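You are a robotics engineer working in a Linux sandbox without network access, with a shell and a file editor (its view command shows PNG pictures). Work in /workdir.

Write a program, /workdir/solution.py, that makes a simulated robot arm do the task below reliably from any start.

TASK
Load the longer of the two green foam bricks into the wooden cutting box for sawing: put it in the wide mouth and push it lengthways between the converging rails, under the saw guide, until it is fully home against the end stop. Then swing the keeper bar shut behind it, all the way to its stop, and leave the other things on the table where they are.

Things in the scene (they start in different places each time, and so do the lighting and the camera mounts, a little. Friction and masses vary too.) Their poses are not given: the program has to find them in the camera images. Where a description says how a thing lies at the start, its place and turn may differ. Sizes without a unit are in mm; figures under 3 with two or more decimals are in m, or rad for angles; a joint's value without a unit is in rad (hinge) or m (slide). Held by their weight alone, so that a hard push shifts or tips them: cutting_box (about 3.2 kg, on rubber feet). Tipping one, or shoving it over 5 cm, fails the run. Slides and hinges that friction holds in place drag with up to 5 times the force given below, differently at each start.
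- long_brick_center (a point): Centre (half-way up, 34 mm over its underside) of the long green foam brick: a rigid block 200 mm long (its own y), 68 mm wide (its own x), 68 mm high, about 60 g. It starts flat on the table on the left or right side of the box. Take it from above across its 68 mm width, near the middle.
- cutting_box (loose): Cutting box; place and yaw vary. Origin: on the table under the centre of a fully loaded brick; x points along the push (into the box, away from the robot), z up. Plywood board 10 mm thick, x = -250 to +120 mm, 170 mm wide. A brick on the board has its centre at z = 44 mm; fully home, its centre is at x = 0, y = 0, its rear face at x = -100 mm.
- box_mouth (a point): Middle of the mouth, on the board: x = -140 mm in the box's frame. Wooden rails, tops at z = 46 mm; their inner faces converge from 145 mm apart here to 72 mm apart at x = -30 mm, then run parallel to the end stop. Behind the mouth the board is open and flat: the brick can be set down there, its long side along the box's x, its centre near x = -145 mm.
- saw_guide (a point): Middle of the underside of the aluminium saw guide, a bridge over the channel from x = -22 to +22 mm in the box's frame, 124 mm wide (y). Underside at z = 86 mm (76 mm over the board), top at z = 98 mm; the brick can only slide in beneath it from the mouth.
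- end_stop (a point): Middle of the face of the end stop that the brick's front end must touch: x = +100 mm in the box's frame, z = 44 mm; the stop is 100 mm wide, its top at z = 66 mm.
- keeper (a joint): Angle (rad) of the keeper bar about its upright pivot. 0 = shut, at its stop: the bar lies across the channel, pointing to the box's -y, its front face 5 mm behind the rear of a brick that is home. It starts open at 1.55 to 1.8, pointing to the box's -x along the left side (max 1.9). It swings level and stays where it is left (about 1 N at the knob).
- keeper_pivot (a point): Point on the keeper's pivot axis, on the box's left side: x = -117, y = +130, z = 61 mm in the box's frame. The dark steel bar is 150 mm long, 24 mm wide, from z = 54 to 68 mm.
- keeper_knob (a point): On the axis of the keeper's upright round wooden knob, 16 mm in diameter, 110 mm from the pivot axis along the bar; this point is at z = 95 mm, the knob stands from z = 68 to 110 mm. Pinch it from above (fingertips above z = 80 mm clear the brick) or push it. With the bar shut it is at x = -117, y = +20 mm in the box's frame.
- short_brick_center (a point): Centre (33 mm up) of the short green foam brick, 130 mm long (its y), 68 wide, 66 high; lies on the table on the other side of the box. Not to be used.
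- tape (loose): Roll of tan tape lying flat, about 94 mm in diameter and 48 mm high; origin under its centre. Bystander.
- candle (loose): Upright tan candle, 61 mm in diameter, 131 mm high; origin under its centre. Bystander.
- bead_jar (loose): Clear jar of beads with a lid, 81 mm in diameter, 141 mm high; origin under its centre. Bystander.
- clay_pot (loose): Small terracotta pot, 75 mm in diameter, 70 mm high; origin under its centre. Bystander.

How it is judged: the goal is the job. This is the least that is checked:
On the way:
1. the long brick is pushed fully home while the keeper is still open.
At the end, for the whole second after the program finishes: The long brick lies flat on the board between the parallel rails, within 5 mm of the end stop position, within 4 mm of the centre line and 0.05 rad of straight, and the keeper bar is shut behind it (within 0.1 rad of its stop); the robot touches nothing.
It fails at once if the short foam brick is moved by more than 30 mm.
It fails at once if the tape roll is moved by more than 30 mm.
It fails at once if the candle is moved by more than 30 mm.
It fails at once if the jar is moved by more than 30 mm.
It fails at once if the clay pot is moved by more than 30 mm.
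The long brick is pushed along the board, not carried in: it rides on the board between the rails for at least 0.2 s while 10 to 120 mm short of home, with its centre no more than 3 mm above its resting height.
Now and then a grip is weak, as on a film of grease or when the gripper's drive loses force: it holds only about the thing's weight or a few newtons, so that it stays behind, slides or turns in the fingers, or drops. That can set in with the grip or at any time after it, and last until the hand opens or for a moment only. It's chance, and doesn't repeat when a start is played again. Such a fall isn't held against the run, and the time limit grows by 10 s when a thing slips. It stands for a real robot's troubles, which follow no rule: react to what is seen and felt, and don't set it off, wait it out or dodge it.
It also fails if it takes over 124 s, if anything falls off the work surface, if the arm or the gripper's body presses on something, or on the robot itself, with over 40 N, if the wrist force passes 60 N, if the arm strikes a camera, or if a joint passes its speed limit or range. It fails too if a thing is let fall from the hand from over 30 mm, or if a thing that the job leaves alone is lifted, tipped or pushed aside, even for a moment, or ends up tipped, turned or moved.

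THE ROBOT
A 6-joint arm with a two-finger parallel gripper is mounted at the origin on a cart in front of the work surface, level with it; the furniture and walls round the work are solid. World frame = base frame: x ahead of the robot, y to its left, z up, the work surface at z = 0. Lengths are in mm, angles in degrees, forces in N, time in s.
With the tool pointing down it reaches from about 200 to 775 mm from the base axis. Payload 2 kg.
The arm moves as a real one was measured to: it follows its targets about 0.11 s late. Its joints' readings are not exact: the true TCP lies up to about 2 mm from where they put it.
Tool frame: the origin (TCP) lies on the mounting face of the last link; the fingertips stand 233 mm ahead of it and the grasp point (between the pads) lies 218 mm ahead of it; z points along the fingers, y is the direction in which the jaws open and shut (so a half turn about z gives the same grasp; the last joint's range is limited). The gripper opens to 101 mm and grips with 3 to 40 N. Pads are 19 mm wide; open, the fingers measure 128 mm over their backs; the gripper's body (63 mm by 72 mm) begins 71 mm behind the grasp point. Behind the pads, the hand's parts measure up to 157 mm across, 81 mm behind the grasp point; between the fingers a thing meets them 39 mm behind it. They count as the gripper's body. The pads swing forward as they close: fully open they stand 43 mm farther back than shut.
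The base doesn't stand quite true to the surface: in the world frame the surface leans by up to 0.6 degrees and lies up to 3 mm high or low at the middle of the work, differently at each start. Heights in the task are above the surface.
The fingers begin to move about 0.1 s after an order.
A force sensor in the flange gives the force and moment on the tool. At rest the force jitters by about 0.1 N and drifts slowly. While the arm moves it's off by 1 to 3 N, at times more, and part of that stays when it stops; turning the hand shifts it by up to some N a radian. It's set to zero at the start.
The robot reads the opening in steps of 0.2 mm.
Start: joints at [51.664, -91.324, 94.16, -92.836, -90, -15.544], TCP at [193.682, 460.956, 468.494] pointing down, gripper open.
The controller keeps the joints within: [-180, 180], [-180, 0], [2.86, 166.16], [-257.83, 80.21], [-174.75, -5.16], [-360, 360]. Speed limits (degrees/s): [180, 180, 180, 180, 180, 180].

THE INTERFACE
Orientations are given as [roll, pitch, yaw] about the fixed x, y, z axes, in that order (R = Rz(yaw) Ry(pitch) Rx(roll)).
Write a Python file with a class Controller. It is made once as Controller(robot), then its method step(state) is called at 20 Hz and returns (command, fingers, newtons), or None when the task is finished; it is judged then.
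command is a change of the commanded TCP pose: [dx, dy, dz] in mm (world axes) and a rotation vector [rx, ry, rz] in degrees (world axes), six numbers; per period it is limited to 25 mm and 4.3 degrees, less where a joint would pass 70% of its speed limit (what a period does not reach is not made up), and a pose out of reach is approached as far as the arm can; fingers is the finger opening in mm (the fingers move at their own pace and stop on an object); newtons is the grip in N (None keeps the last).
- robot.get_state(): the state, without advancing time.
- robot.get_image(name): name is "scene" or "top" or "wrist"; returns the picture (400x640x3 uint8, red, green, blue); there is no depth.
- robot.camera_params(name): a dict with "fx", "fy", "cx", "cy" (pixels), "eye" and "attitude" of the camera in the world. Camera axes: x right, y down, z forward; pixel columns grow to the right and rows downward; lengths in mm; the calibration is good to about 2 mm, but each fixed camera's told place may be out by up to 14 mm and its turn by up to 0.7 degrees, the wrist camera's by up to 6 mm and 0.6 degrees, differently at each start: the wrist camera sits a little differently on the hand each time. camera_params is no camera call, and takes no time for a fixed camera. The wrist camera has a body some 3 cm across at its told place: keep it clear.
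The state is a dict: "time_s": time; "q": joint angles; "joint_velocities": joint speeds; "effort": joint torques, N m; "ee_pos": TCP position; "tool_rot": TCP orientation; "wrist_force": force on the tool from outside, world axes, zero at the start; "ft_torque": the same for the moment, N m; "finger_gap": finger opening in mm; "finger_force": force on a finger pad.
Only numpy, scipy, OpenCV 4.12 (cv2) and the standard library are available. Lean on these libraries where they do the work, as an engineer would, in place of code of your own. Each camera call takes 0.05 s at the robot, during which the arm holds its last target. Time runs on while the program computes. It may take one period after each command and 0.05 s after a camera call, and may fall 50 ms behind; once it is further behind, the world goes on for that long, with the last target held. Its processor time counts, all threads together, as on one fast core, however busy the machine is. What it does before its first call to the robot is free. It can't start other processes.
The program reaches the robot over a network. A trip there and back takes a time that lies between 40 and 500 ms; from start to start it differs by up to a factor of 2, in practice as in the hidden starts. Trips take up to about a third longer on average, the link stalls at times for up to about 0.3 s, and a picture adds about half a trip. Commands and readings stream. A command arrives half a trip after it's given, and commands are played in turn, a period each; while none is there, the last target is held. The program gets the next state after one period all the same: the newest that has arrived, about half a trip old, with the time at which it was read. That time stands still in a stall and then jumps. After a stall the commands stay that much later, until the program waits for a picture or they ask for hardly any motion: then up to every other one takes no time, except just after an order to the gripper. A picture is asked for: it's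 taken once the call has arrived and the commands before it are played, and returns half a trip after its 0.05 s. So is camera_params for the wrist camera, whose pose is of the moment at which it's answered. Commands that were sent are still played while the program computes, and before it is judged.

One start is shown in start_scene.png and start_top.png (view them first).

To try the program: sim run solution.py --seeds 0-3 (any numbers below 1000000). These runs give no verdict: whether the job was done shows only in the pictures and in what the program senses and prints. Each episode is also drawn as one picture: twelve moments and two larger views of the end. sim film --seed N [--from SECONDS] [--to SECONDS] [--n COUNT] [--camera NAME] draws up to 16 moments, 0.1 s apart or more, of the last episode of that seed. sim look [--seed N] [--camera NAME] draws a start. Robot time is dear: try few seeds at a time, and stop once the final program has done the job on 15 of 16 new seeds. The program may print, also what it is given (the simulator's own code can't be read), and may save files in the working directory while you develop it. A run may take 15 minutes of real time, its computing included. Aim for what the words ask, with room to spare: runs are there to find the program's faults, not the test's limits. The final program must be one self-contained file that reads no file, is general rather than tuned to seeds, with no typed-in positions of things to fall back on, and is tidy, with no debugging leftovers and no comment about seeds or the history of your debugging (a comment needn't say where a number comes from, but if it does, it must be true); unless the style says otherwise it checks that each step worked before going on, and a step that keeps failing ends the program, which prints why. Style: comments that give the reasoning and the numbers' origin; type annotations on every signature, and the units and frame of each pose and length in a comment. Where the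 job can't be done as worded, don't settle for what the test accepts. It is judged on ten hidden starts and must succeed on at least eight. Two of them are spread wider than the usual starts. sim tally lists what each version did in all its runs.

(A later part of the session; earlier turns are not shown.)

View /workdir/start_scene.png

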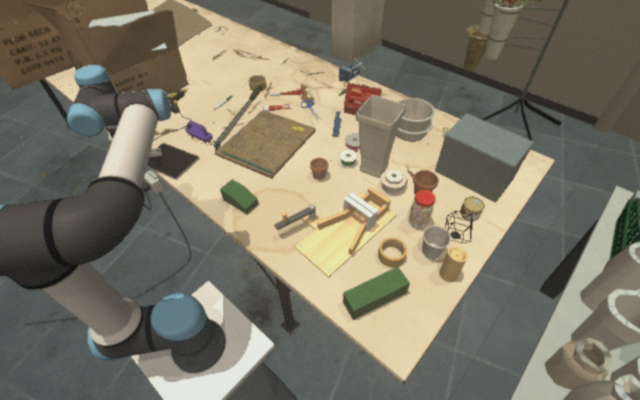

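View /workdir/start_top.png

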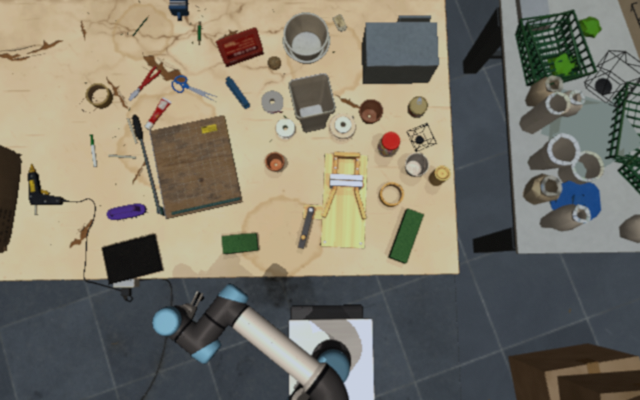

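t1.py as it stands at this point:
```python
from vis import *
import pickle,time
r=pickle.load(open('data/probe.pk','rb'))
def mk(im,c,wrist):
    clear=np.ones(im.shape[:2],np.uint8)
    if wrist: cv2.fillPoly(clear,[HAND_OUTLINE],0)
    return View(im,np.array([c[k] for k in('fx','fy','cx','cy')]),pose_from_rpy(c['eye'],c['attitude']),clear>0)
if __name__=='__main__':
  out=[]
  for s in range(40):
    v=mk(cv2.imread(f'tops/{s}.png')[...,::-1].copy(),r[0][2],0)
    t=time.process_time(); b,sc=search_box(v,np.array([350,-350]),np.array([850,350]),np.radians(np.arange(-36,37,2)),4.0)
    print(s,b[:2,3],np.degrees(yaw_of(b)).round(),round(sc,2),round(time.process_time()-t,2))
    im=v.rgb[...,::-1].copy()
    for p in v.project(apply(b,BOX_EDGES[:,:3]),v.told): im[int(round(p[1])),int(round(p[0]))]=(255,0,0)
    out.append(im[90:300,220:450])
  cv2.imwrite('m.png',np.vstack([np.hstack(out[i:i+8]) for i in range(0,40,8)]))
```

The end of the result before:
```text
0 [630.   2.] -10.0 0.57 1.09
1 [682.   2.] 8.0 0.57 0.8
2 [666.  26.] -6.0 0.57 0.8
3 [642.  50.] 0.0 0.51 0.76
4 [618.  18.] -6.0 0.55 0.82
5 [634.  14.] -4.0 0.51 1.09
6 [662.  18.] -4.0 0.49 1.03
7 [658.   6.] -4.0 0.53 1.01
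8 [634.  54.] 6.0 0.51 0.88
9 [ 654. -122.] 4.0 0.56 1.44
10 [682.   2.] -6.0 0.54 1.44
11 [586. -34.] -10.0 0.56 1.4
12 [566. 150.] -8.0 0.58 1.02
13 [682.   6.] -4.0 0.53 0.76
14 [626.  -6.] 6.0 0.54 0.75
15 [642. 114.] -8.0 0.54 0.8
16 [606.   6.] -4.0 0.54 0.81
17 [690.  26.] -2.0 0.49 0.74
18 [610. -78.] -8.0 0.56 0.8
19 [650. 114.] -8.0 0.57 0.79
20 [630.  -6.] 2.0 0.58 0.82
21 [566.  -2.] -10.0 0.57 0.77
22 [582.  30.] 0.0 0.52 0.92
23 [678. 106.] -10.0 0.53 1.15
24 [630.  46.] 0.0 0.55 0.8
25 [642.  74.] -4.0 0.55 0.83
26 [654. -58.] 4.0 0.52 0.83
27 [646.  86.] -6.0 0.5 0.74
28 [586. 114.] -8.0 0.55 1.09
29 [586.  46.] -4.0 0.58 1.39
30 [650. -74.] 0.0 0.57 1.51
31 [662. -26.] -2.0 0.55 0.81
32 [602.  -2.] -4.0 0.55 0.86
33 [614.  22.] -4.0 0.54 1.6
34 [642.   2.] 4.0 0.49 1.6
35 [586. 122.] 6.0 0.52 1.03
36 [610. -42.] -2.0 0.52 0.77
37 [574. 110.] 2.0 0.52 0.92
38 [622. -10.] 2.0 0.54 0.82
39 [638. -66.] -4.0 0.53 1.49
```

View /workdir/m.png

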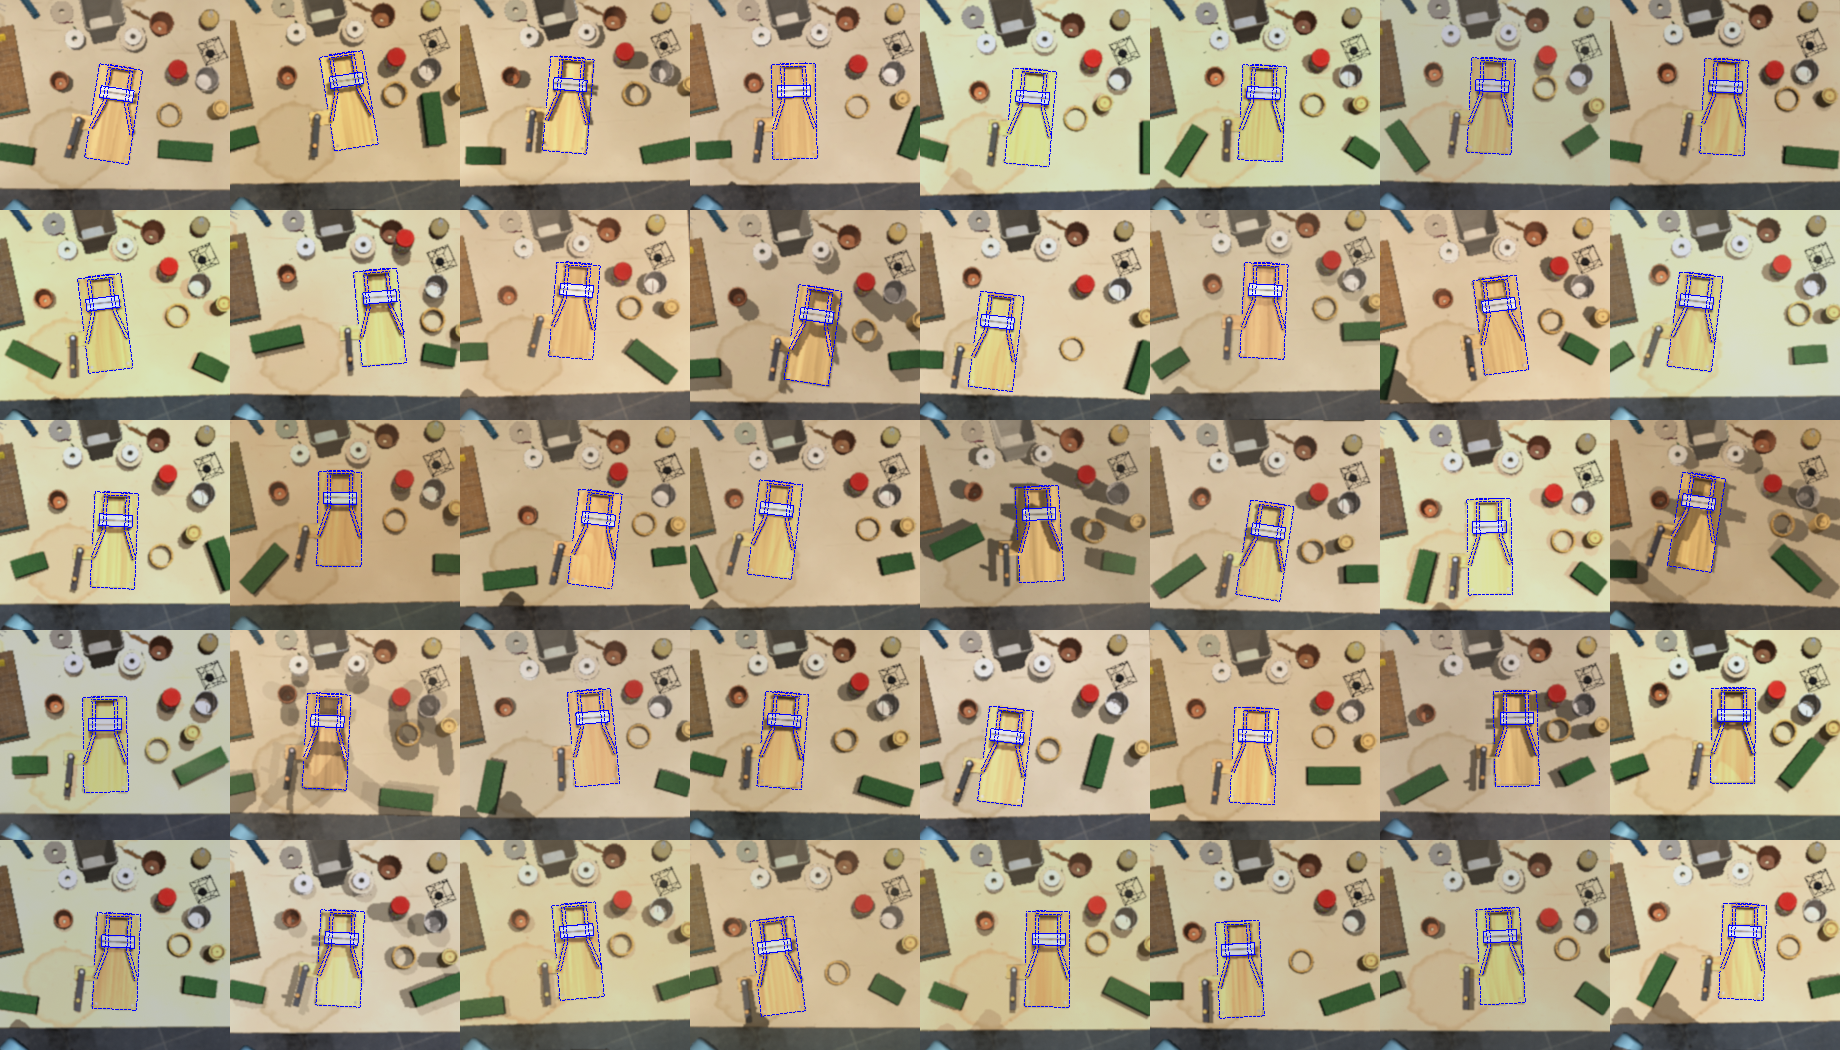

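```bash
cd /workdir; cat >> vis.py <<'E'


def hidden_by(blocks: list[tuple[Array, Array]], points: Array, eye: Array) -> Array:
    """Which points a block hides from the eye. Blocks are (pose, size); all in one frame, mm."""
    hidden = np.zeros(len(points), bool)
    for block, size in blocks:
        inverse = np.linalg.inv(block)
        start = apply(inverse, points)
        ray = apply(inverse, eye) - start
        ray[np.abs(ray) < 1e-9] = 1e-9
        near, far = (-size / 2 - start) / ray, (size / 2 - start) / ray
        enter, leave = np.minimum(near, far).max(1), np.maximum(near, far).min(1)
        hidden |= (enter < leave) & (leave > 0.01)  # 0.01: a block doesn't hide its own edge
    return hidden


def box_blocks(angle: float) -> list[tuple[Array, Array]]:
    """The box's upper parts as blocks (pose in the box frame, size in mm); keeper angle in rad."""
    blocks = [(pose((0, 0, 92)), np.array([44.0, 124, 12])),
              (pose((100 + STOP_DEPTH / 2, 0, 38)), np.array([STOP_DEPTH, 100, 56])),
              (keeper_pose(angle) @ pose((BAR_TIP / 2 - 7, 0, 61)), np.array([BAR_TIP + 14, 24, 14])),
              (keeper_pose(angle) @ pose((KNOB_ARM, 0, 89)), np.array([16.0, 16, 42]))]
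    for side in (1, -1):
        slant = pose((-85, side * 54.25, 28), (0, 0, -side * np.arctan2(36.5, 110)))
        blocks += [(pose((0, side * 56, 48)), np.array([44.0, 12, 76])),
                   (pose((35, side * (36 + RAIL_WIDTH / 2), 28)), np.array([130, RAIL_WIDTH, 36])),
                   (slant @ pose((0, side * RAIL_WIDTH / 2, 0)), np.array([116, RAIL_WIDTH, 36]))]
    return blocks


def edge_profiles(view: View, features: Array, camera: Array, edges: Array,
                  span: int) -> tuple[Array, Array, Array]:
    """For outline() rows in the world: their pixels, their normals in the picture, and the
    picture's gradient along each normal from -span to +span pixels in half-pixel steps."""
    pixels = view.project(edges[:, :3], camera)
    along = view.project(edges[:, :3] + edges[:, 3:], camera) - pixels
    along /= np.linalg.norm(along, axis=1, keepdims=True) + 1e-9
    normals = along[:, ::-1] * (1, -1)
    steps = np.arange(-span - 0.5, span + 0.6, 0.5)
    probes = pixels[:, None] + steps[:, None] * normals[:, None]
    values = sum(cv2.remap(features, (probes + k * along[:, None]).astype(np.float32), None, cv2.INTER_LINEAR,
                           borderMode=cv2.BORDER_REPLICATE) for k in (-1.5, 0, 1.5)) / 3
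    return pixels, normals, np.linalg.norm(values[:, 2:] - values[:, :-2], axis=2)


@dataclass
class Scene:
    """What is known of the box, and of the camera that measured it."""
    box: Array  # pose in the world
    keeper: float  # rad
    mount: Array  # true pose of the wrist camera in its told pose
    support: float = 0.0  # share of the visible model edges that the pictures bear out

    def camera(self, view: View) -> Array:
        """Corrected world pose of the wrist camera for this view."""
        return view.told @ self.mount

    def visible(self, view: View, edges: Array, brick: Array | None) -> Array:
        """Which outline() rows (box frame) the view shows; brick is its world pose, if near."""
        to_box = np.linalg.inv(self.box)
        blocks = box_blocks(self.keeper) + ([] if brick is None else [(to_box @ brick, BRICK + 4)])
        camera = self.camera(view)
        return (view.shows(view.project(apply(self.box, edges[:, :3]), camera))
                & ~hidden_by(blocks, edges[:, :3], apply(to_box, camera[:3, 3])))


def search_keeper(scene: Scene, views: list[View]) -> float:
    """Keeper angle (rad) at which its edges fit the views best, over its whole range."""
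    angles = np.arange(-0.06, 1.96, 0.01)
    edges = np.vstack([moved(scene.box @ keeper_pose(a), KEEPER_EDGES) for a in angles])
    score = np.zeros(len(angles))
    for view in views:
        pixels, _, gradient = edge_profiles(view, view.features(), scene.camera(view), edges, 1)
        strength = gradient.max(1)
        score += (view.shows(pixels) * strength / (strength + 6)).reshape(len(angles), -1).sum(1)
    return float(angles[score.argmax()])


def refine_scene(scene: Scene, views: list[View], calibrate: bool, brick: Array | None = None,
                 spans: tuple[int, ...] = (5, 3, 2, 2)) -> Scene:
    """Fit the model's edges to the views' edges, looking within ever fewer pixels (spans).
    With `calibrate` the camera's mount and the surface's height and lean are fitted too, which
    takes views from opposite sides; without, the box can only slide and turn on the surface."""
    features = [view.features() for view in views]
    # Unknowns: box shift (3) and turn (3), keeper angle, mount shift (3) and turn (3). Their
    # spreads, in mm and rad, are about half the bounds that the robot's description gives.
    spread = np.array([50, 50, 3, 0.005, 0.005, 0.2, 0.3, 3, 3, 3, 0.005, 0.005, 0.005])
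    free = np.arange(13) if calibrate else np.array([0, 1, 5, 6])

    def build(x: Array) -> Scene:
        """The scene for the free unknowns x, each in units of its spread."""
        p = np.zeros(13)
        p[free] = x * spread[free]
        return Scene(scene.box @ pose(p[:3], p[3:6]), scene.keeper + p[6], scene.mount @ pose(p[7:10], p[10:]))

    def model(now: Scene) -> Array:
        """All edges, as outline() rows in the box frame."""
        return np.vstack([BOX_EDGES, moved(keeper_pose(now.keeper), KEEPER_EDGES)])

    def misfit(x: Array, matches: list[tuple[Array, Array, Array]]) -> Array:
        """Pixels between each model edge and its match."""
        now = build(x)
        points = apply(now.box, model(now)[:, :3])
        return np.concatenate([((view.project(points[rows], now.camera(view)) - found) * normals).sum(1)
                               for view, (rows, found, normals) in zip(views, matches)])

    x = np.zeros(len(free))
    for span in spans:
        now, matches, sought = build(x), [], 0
        edges = model(now)
        for view, picture in zip(views, features):
            pixels, normals, gradient = edge_profiles(view, picture, now.camera(view), moved(now.box, edges), span)
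            peak = gradient.argmax(1)
            visible = now.visible(view, edges, brick)
            rows = np.flatnonzero(visible & (peak > 0) & (peak < 4 * span) & (gradient.max(1) > 2.5))
            before, at, after = (gradient[rows, peak[rows] + k] for k in (-1, 0, 1))
            offset = (peak[rows] + 0.5 * (before - after) / (before - 2 * at + after - 1e-6)) / 2 - span
            matches.append((rows, pixels[rows] + offset[:, None] * normals[rows], normals[rows]))
            sought += visible.sum()
        # Errors along one edge are not independent, so the priors get the weight of several samples.
        x = least_squares(lambda x: np.r_[misfit(x, matches), 0.25 * np.tile(x, 12)], x, loss="cauchy",
                          f_scale=span / 4, max_nfev=8).x
    result = build(x)
    result.support = float((np.abs(misfit(x, matches)) < 1.0).sum() / max(sought, 1))
    return result


# ================================================================ finding the brick
def green_mask(rgb: Array) -> Array:
    """Pixels of foam. Ratios hold in light and in shade; the offset rules out black things."""
    red, green, blue = cv2.split(cv2.GaussianBlur(rgb.astype(np.float32), (0, 0), 0.8))
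    mask = ((green > 1.17 * red + 2) & (green > 1.25 * blue + 2)).astype(np.uint8)
    return cv2.morphologyEx(mask, cv2.MORPH_OPEN, np.ones((3, 3), np.uint8))


def green_blobs(view: View, least_area: float) -> list[Array]:
    """Outlines (pixels) of the green patches of at least this many pixels."""
    contours, _ = cv2.findContours(green_mask(view.rgb), cv2.RETR_EXTERNAL, cv2.CHAIN_APPROX_NONE)
    return [c[:, 0].astype(float) for c in contours if cv2.contourArea(c) >= least_area]


def footprint(view: View, pixels: Array, camera: Array) -> tuple[Array, float, float]:
    """Rough world pose, length and width (mm) of a brick lying flat inside this outline."""
    points = view.on_plane(pixels, 0.75 * BRICK[2], camera)[:, :2]
    centre, (length, width), angle = cv2.minAreaRect(points.astype(np.float32))
    if length < width:
        length, width, angle = width, length, angle + 90
    return pose((*centre, BRICK[2] / 2), (0, 0, np.radians(angle))), length, width
E
cat > probe2_tail.py <<'E'

import pickle
class Controller:
    def __init__(s,robot):
        s.r=robot; s.g=s.run(); s.st=robot.get_state(); s.f=101
        s.T=pose_from_rpy(s.st['ee_pos'],s.st['tool_rot']); s.rec=[]
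    def step(s,st):
        s.st=st
        return next(s.g,None)
    def move(s,p,yaw):
        d=np.array(p)-s.T[:3,3]; w=np.array([0,0,np.degrees(yaw-s.yaw)]); s.yaw=yaw
        n=int(max(np.linalg.norm(d)/10,np.linalg.norm(w)/2.6,6))+1
        u=np.diff(0.5-0.5*np.cos(np.linspace(0,np.pi,n+1)))
        for k in u: yield (list(d*k)+list(w*k),s.f,20)
        s.T=pointing_down(p,yaw)
        for i in range(8): yield ([0]*6,s.f,20)
    def snap(s,n):
        im=s.r.get_image(n); st=s.r.get_state(); c=s.r.camera_params(n)
        s.rec.append((n,im,c,st)); print(n,st['time_s'],st['ee_pos']-s.T[:3,3])
        return View(im,np.array([c[k] for k in('fx','fy','cx','cy')]),pose_from_rpy(c['eye'],c['attitude']),np.ones((400,640),bool))
    def run(s):
        s.yaw=yaw_of(s.T)
        v=s.snap('top')
        b,sc=search_box(v,np.array([400,-300]),np.array([800,300]),np.radians(np.arange(-36,37,3)),5.0)
        f=[footprint(v,p,v.told) for p in green_blobs(v,200)]
        f=[k for k in f if np.hypot(*k[0][:2,3])<800]; print([(k[0][:2,3],k[1],k[2]) for k in f])
        br=max(f,key=lambda k:k[1])[0]
        y=yaw_of(b)
        for sg in (1,-1):
            yield from s.move(apply(b,(-65,25-sg*25,450)),y+sg*np.pi/2); s.snap('wrist')
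        yb=(yaw_of(br)+np.pi/2)%np.pi-np.pi/2
        yield from s.move(br[:3,3]+(-20*np.cos(yb),-20*np.sin(yb),400),yb); s.snap('wrist')
        yield from s.move(apply(b,(-110,20,440)),y); s.snap('wrist')
        print(b[:2,3])
        pickle.dump(s.rec,open('data/p2_%d_%d.pk'%tuple(b[:2,3]),'wb'))
E
cat vis.py probe2_tail.py > probe2.py; for s in 4 20 23; do sim run probe2.py --seeds $s; done; ls data
```

```text
seed 4: ran (18.51 s, 0.24 s of it while the program computed)
  peaks (forces smoothed over 0.04 s; joint_speed as a share of its limit): {'wrist_N': 0.51, 'joint_speed': 0.48}
  printed:
    top 0.3417 [ 0.00301817  0.00381671 -0.00458045]
    [(array([478.04681396, 397.0425415 ]), 132.95286560058594, 62.56900405883789), (array([ 453.03417969, -440.33560181]), 197.05511474609375, 71.93966674804688)]
    wrist 4.6167 [-0.00115357  0.00905321  0.00077925]
    wrist 9.3083 [ 0.00285063  0.0015014  -0.00110178]
    wrist 13.1417 [ 0.00422019  0.00498524 -0.00358229]
    wrist 16.775 [ 0.00743407  0.0081731  -0.00676821]
    [655.   0.]
seed 4 drawn, picture: /workdir/pics/film_2_4.png
1 run
seed 20: ran (17.05 s, 0.27 s of it while the program computed)
  peaks (forces smoothed over 0.04 s; joint_speed as a share of its limit): {'wrist_N': 0.71, 'joint_speed': 0.53}
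  printed:
    top 0.3667 [ 0.00464275 -0.00344801 -0.00589823]
    [(array([ 458.92327881, -382.01083374]), 71.30437469482422, 56.49360656738281), (array([553.01928711, 261.98492432]), 196.57188415527344, 70.54693603515625)]
    wrist 4.8583 [0.00077797 0.0006815  0.00599416]
    wrist 9.6083 [ 0.00103455 -0.001234   -0.00115211]
    wrist 12.35 [-0.00196267  0.00074329  0.00403553]
    wrist 15.275 [ 0.00419634  0.00115063 -0.00427813]
    [650. -55.]
seed 20 drawn, picture: /workdir/pics/film_3_20.png
1 run
seed 23: ran (17.22 s, 0.28 s of it while the program computed)
  peaks (forces smoothed over 0.04 s; joint_speed as a share of its limit): {'wrist_N': 0.48, 'joint_speed': 0.6}
  printed:
    top 0.2417 [-0.00538715  0.00250668  0.00469824]
    [(array([445.55926514, 368.24078369]), 126.77330017089844, 60.91230773925781), (array([ 456.47357178, -311.88018799]), 196.13943481445312, 69.80530548095703)]
    wrist 4.2 [ 0.00250082  0.00027518 -0.01570832]
    wrist 8.625 [ 0.00516755 -0.00054592 -0.00422404]
    wrist 12.3917 [-0.00388219 -0.00394782 -0.0017403 ]
    wrist 15.6417 [ 0.00094436 -0.00690202 -0.00945384]
    [700.  65.]
seed 23 drawn, picture: /workdir/pics/film_4_23.png
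1 run
p2_650_-55.pk
p2_655_0.pk
p2_700_65.pk
probe.pk
```

```bash
cd /workdir; cat > t2.py <<'E'
from t1 import *
import glob
np.set_printoptions(precision=2,suppress=True,linewidth=150)
def draw(v,sc,k=1.5,brick=None):
    im=cv2.resize(v.rgb[...,::-1],None,fx=k,fy=k,interpolation=cv2.INTER_CUBIC)
    e=np.vstack([BOX_EDGES, moved(keeper_pose(sc.keeper), KEEPER_EDGES)])
    e=e[sc.visible(v,e,brick)]
    for p in (v.project(apply(sc.box,e[:,:3]),sc.camera(v))+.5)*k-.5: cv2.circle(im,(int(round(p[0])),int(round(p[1]))),1,(255,0,0),-1)
    return im
if __name__=='__main__':
  out=[];rect=[];raw=[]
  for f in sorted(glob.glob('data/p2*')):
    r=pickle.load(open(f,'rb')); V=[mk(x[1],x[2],x[0]=='wrist') for x in r]
    print('mount',(np.linalg.inv(pose_from_rpy(r[1][3]['ee_pos'],r[1][3]['tool_rot']))@V[1].told)[:3,3])
    b,_=search_box(V[0],np.array([400,-300]),np.array([800,300]),np.radians(np.arange(-36,37,3)),5.0)
    t=time.time()
    bs=[search_box(v,b[:2,3]-60,b[:2,3]+60,yaw_of(b)+np.radians(np.arange(-4,4.1,1)),2.5) for v in V[1:3]]
    print(b[:2,3],[(k[0][:2,3],np.degrees(yaw_of(k[0])),k[1]) for k in bs],time.time()-t)
    sc=Scene(pose((bs[0][0][:3,3]+bs[1][0][:3,3])/2,(0,0,(yaw_of(bs[0][0])+yaw_of(bs[1][0]))/2)),KEEPER_START,np.eye(4))
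    sc.keeper=search_keeper(sc,V[1:3]); k0=sc.keeper
    t=time.time()
    sc=refine_scene(sc,V[1:3],True,spans=(10,6,4,2,2))
    print(sc.box[:3,3],np.degrees(rotvec_of(sc.box)),k0,sc.keeper,sc.mount[:3,3],np.degrees(rotvec_of(sc.mount)),sc.support,time.time()-t)
    s2=refine_scene(sc,V[4:],False); print('  third view',s2.box[:3,3]-sc.box[:3,3],np.degrees(yaw_of(s2.box)-yaw_of(sc.box)),s2.keeper,s2.support)
    s2=refine_scene(sc,V[1:3]+V[4:],True); print('  all',s2.box[:3,3]-sc.box[:3,3],s2.mount[:3,3],s2.support)
    out.append(np.hstack([draw(v,sc)[:450] for v in V[1:3]]))
    m=V[3].rgb[...,::-1].copy(); cv2.drawContours(m,[c.astype(int) for c in green_blobs(V[3],50)],-1,(0,0,255),1)
    raw.append(np.hstack([m,draw(V[4],sc,1)]))
  cv2.imwrite('m.png',np.vstack(out));cv2.imwrite('m2.png',np.vstack(raw))
E
python3 t2.py
```

View /workdir/m.png

View /workdir/m2.png

```text
mount [80.62  8.35 59.99]
[650. -55.] [(array([657.5, -35. ]), np.float64(1.0000000000000002), 0.5440034766645797), (array([660. , -32.5]), np.float64(1.0000000000000002), 0.5501165090953016)] 0.7827963829040527
[658.71 -33.7    0.88] [ 0.03 -0.61  1.3 ] 0.8200000000000001 0.7703767682094843 [-0.23 -0.21  0.87] [0.32 0.19 0.07] 0.6451612903225806 0.3637986183166504
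  third view [0.06 0.2  0.  ] -0.018555825829798808 0.7708932731878224 0.6417910447761194
  all [-0.01 -0.26 -0.03] [0.04 0.47 1.1 ] 0.6402349486049926
mount [80.62  8.35 59.98]
[655.   0.] [(array([670. ,  -2.5]), np.float64(-6.000000000000001), 0.5479505585461129), (array([672.5,  -2.5]), np.float64(-6.000000000000001), 0.5351590146586455)] 0.785470724105835
[670.74  -2.19  -2.6 ] [ 0.2   0.24 -5.99] 1.5800000000000003 1.6056538880548623 [-0.09  0.79 -2.36] [0.2  0.17 0.06] 0.7210473313192346 0.5277969837188721
  third view [ 0.57  0.53 -0.  ] -0.01200392745375228 1.5884663928595864 0.7619047619047619
  all [-0.11 -0.41 -0.11] [ 0.34  1.7  -2.13] 0.7112135176651305
mount [80.62  8.35 59.97]
[700.  65.] [(array([700. ,  77.5]), np.float64(-6.0), 0.4670224073456555), (array([700.,  85.]), np.float64(-6.0), 0.49497023525969075)] 0.5047924518585205
[698.98  80.6    2.77] [-0.24 -0.35 -6.03] 0.7900000000000003 0.7844427866006298 [ 0.21 -0.64  2.63] [ 0.53 -0.22 -0.08] 0.6794493608652901 0.46882176399230957
  third view [-0.45  0.27 -0.  ] -0.06070744918034152 0.7980611233725855 0.6648936170212766
  all [-0.15 -0.27  0.05] [ 0.33 -1.4   2.39] 0.680835734870317
```

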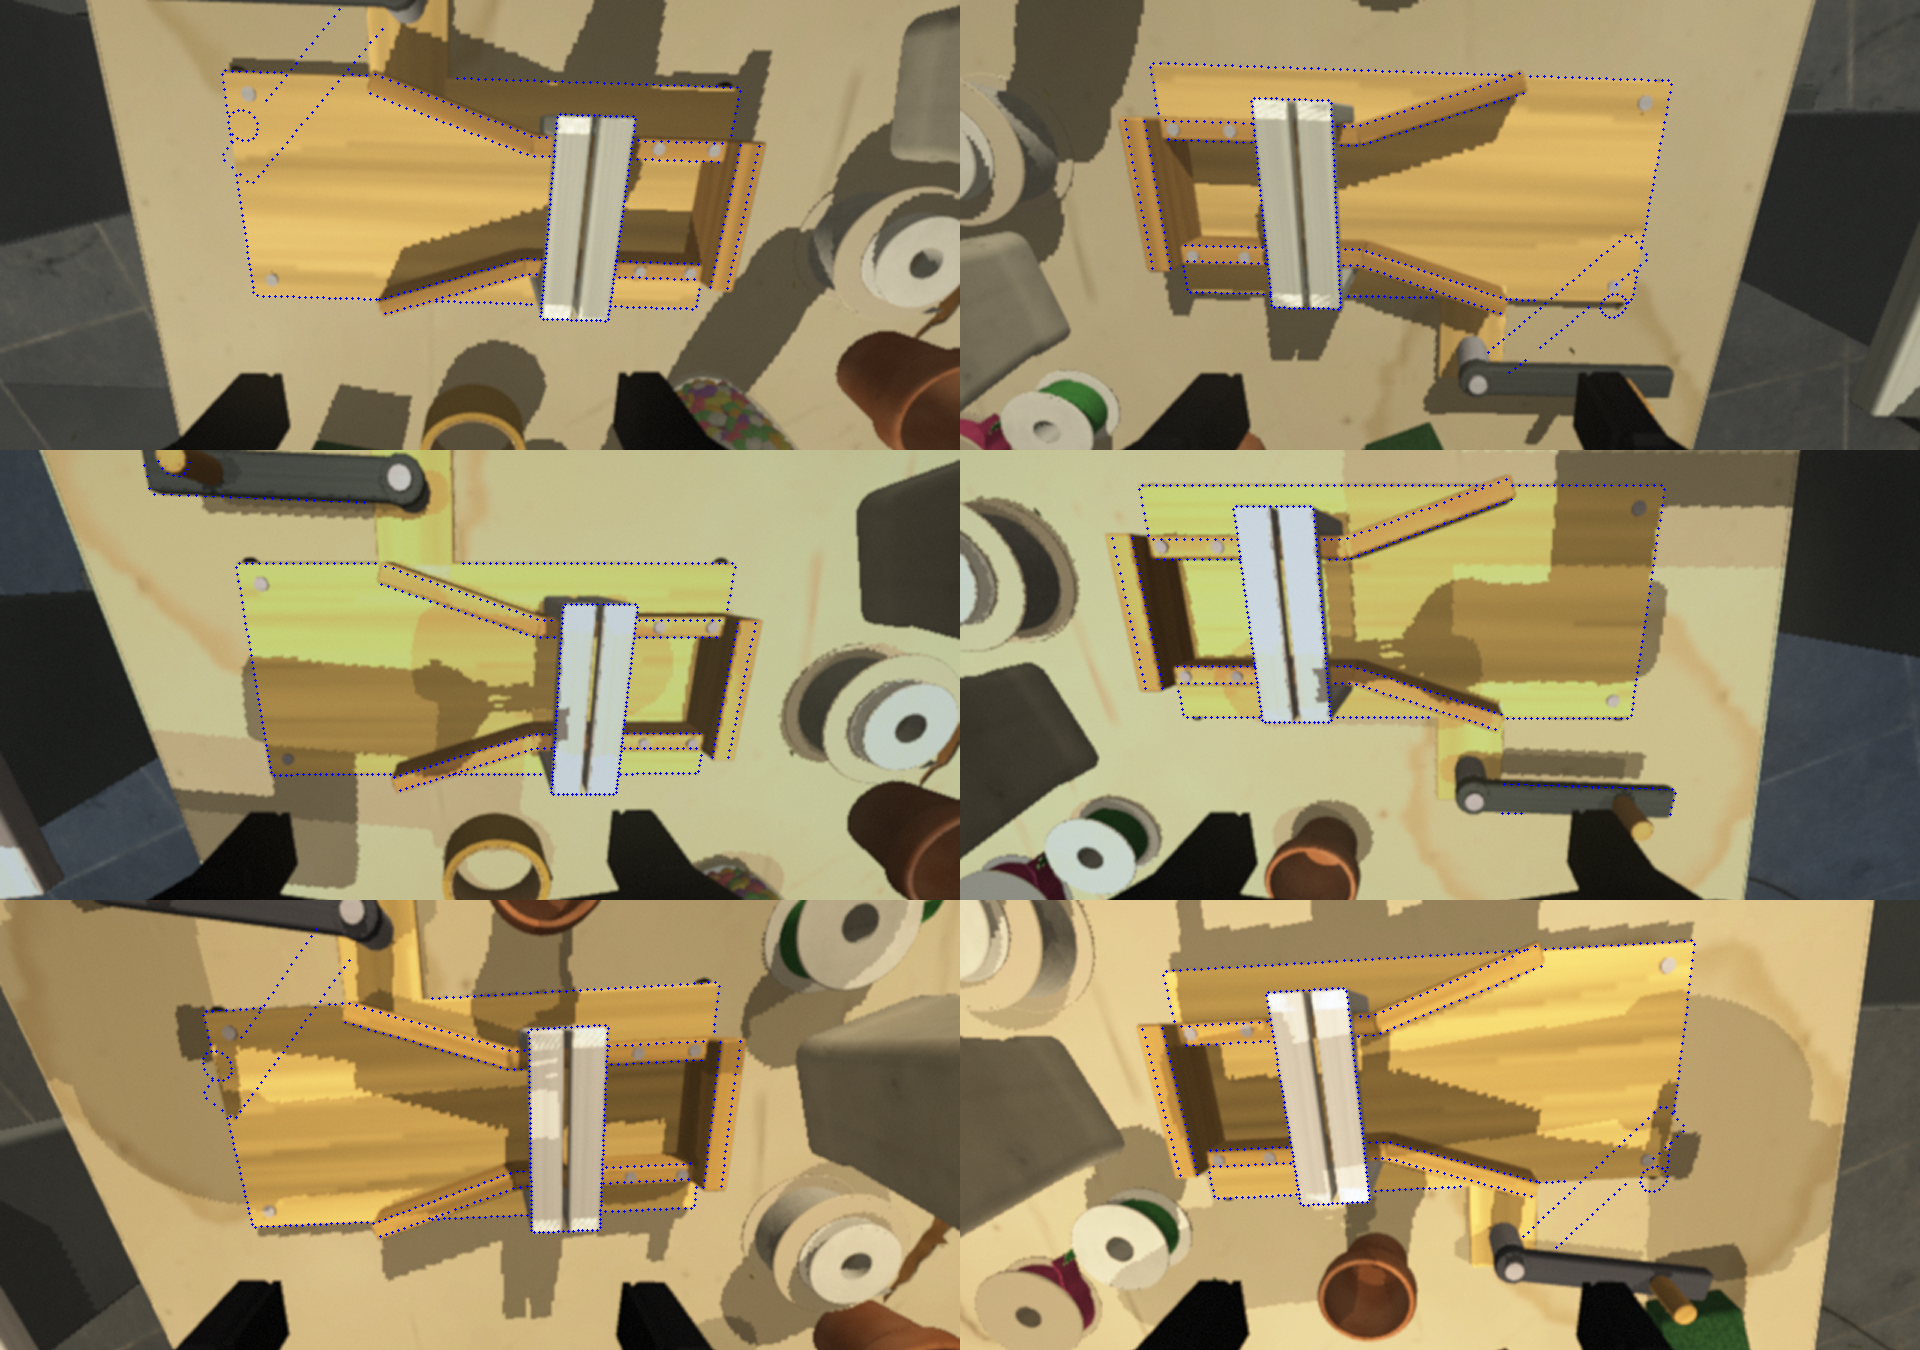

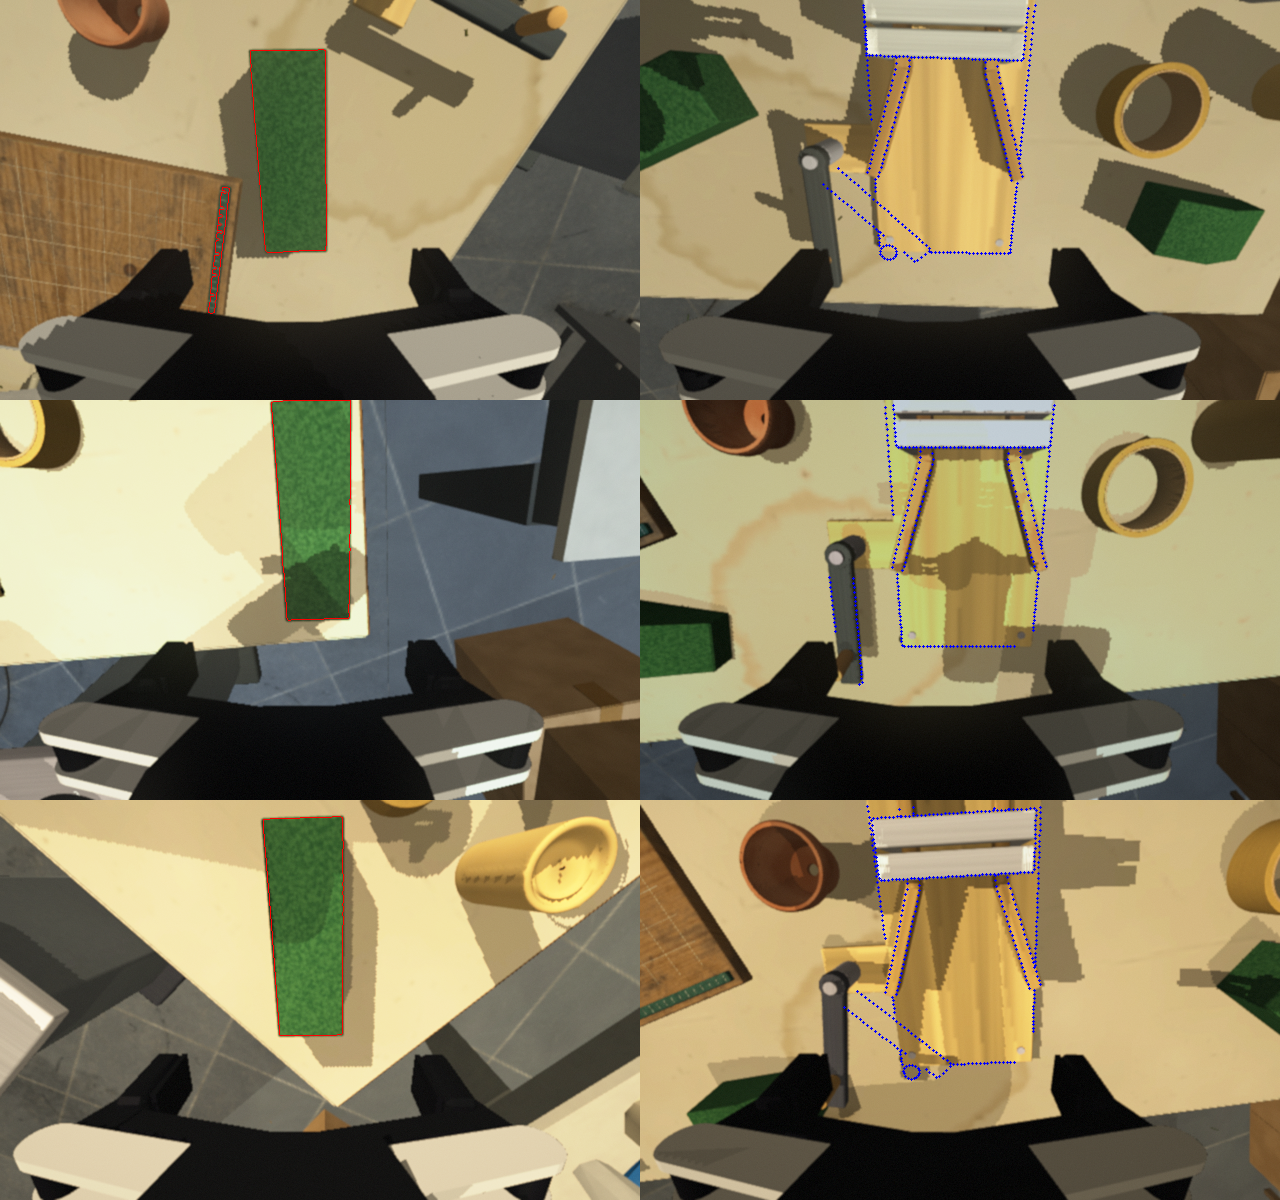

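```bash
cd /workdir; cat > t3.py <<'E'
from t2 import *
r=pickle.load(open('data/p2_655_0.pk','rb')); V=[mk(x[1],x[2],x[0]=='wrist') for x in r]
sc=Scene(pose((670.7,-2.2,0),(0,0,np.radians(-6))),1.59,np.eye(4))
sc=refine_scene(sc,V[1:3]+V[4:],True)
def rect(v,T,z,x0,x1,y0,y1,k=5):
    xs=np.arange(x0,x1,1/k);ys=np.arange(y1,y0,-1/k);g=np.stack(np.meshgrid(xs,ys),-1)
    p=v.project(apply(T,np.dstack([g,np.full(g.shape[:2],z)])),sc.camera(v)).astype(np.float32)
    im=cv2.remap(v.rgb[...,::-1].copy(),p,None,cv2.INTER_CUBIC)
    for x in range(x0,x1,10):
        for y in range(y0,y1,10): cv2.circle(im,((x-x0)*k,(y1-y)*k),1,(255,0,0),-1)
        cv2.putText(im,str(x),((x-x0)*k,10),0,.35,(255,0,255))
    for y in range(y0,y1,10): cv2.putText(im,str(y),(0,(y1-y)*k),0,.35,(255,0,255))
    return im
a=np.hstack([rect(V[2],sc.box,46,-150,100,-100,100),rect(V[1],sc.box,66,60,140,-100,100)])
b=np.hstack([rect(V[2],sc.box@keeper_pose(sc.keeper),68,-20,160,-30,30),rect(V[2],sc.box@keeper_pose(sc.keeper),110,10,160,-30,30)])
cv2.imwrite('m.png',np.vstack([a,b]))
r=pickle.load(open('data/p2_650_-55.pk','rb'));im=r[0][1]
for p in green_blobs(mk(im,r[0][2],0),50): print(p.mean(0))
print(im[225:240:3,402:435:4].transpose(2,0,1))
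E
python3 t3.py
```

View /workdir/m.png

```text
[424.31 233.69]
[256.26 211.97]
[631.53 163.37]
[548.53  50.39]
[590.52  22.48]
[[[ 70  81  83  83  84  89 119 166 180]
  [ 68  81  83  83  83  85  83  84  86]
  [ 68  81  83  83  82  84  84  83  86]
  [ 69  83  82  83  83  83  84  83  93]
  [ 69  82  83  82  84  83  82  83 102]]

 [[ 66  96  98  98 101 102 117 151 162]
  [ 64  95  98 100 101 103 102 103 105]
  [ 66  95  98  98 100 101 103 103 106]
  [ 69  97  97 100 101 101 102 103 109]
  [ 71  97  98  96 101 101 101 104 116]]

 [[ 49  63  64  65  66  69  88 122 132]
  [ 47  63  65  66  66  67  66  67  69]
  [ 48  63  65  65  65  67  67  68  69]
  [ 49  64  65  66  66  66  68  67  73]
  [ 50  64  65  64  67  66  67  68  80]]]
```

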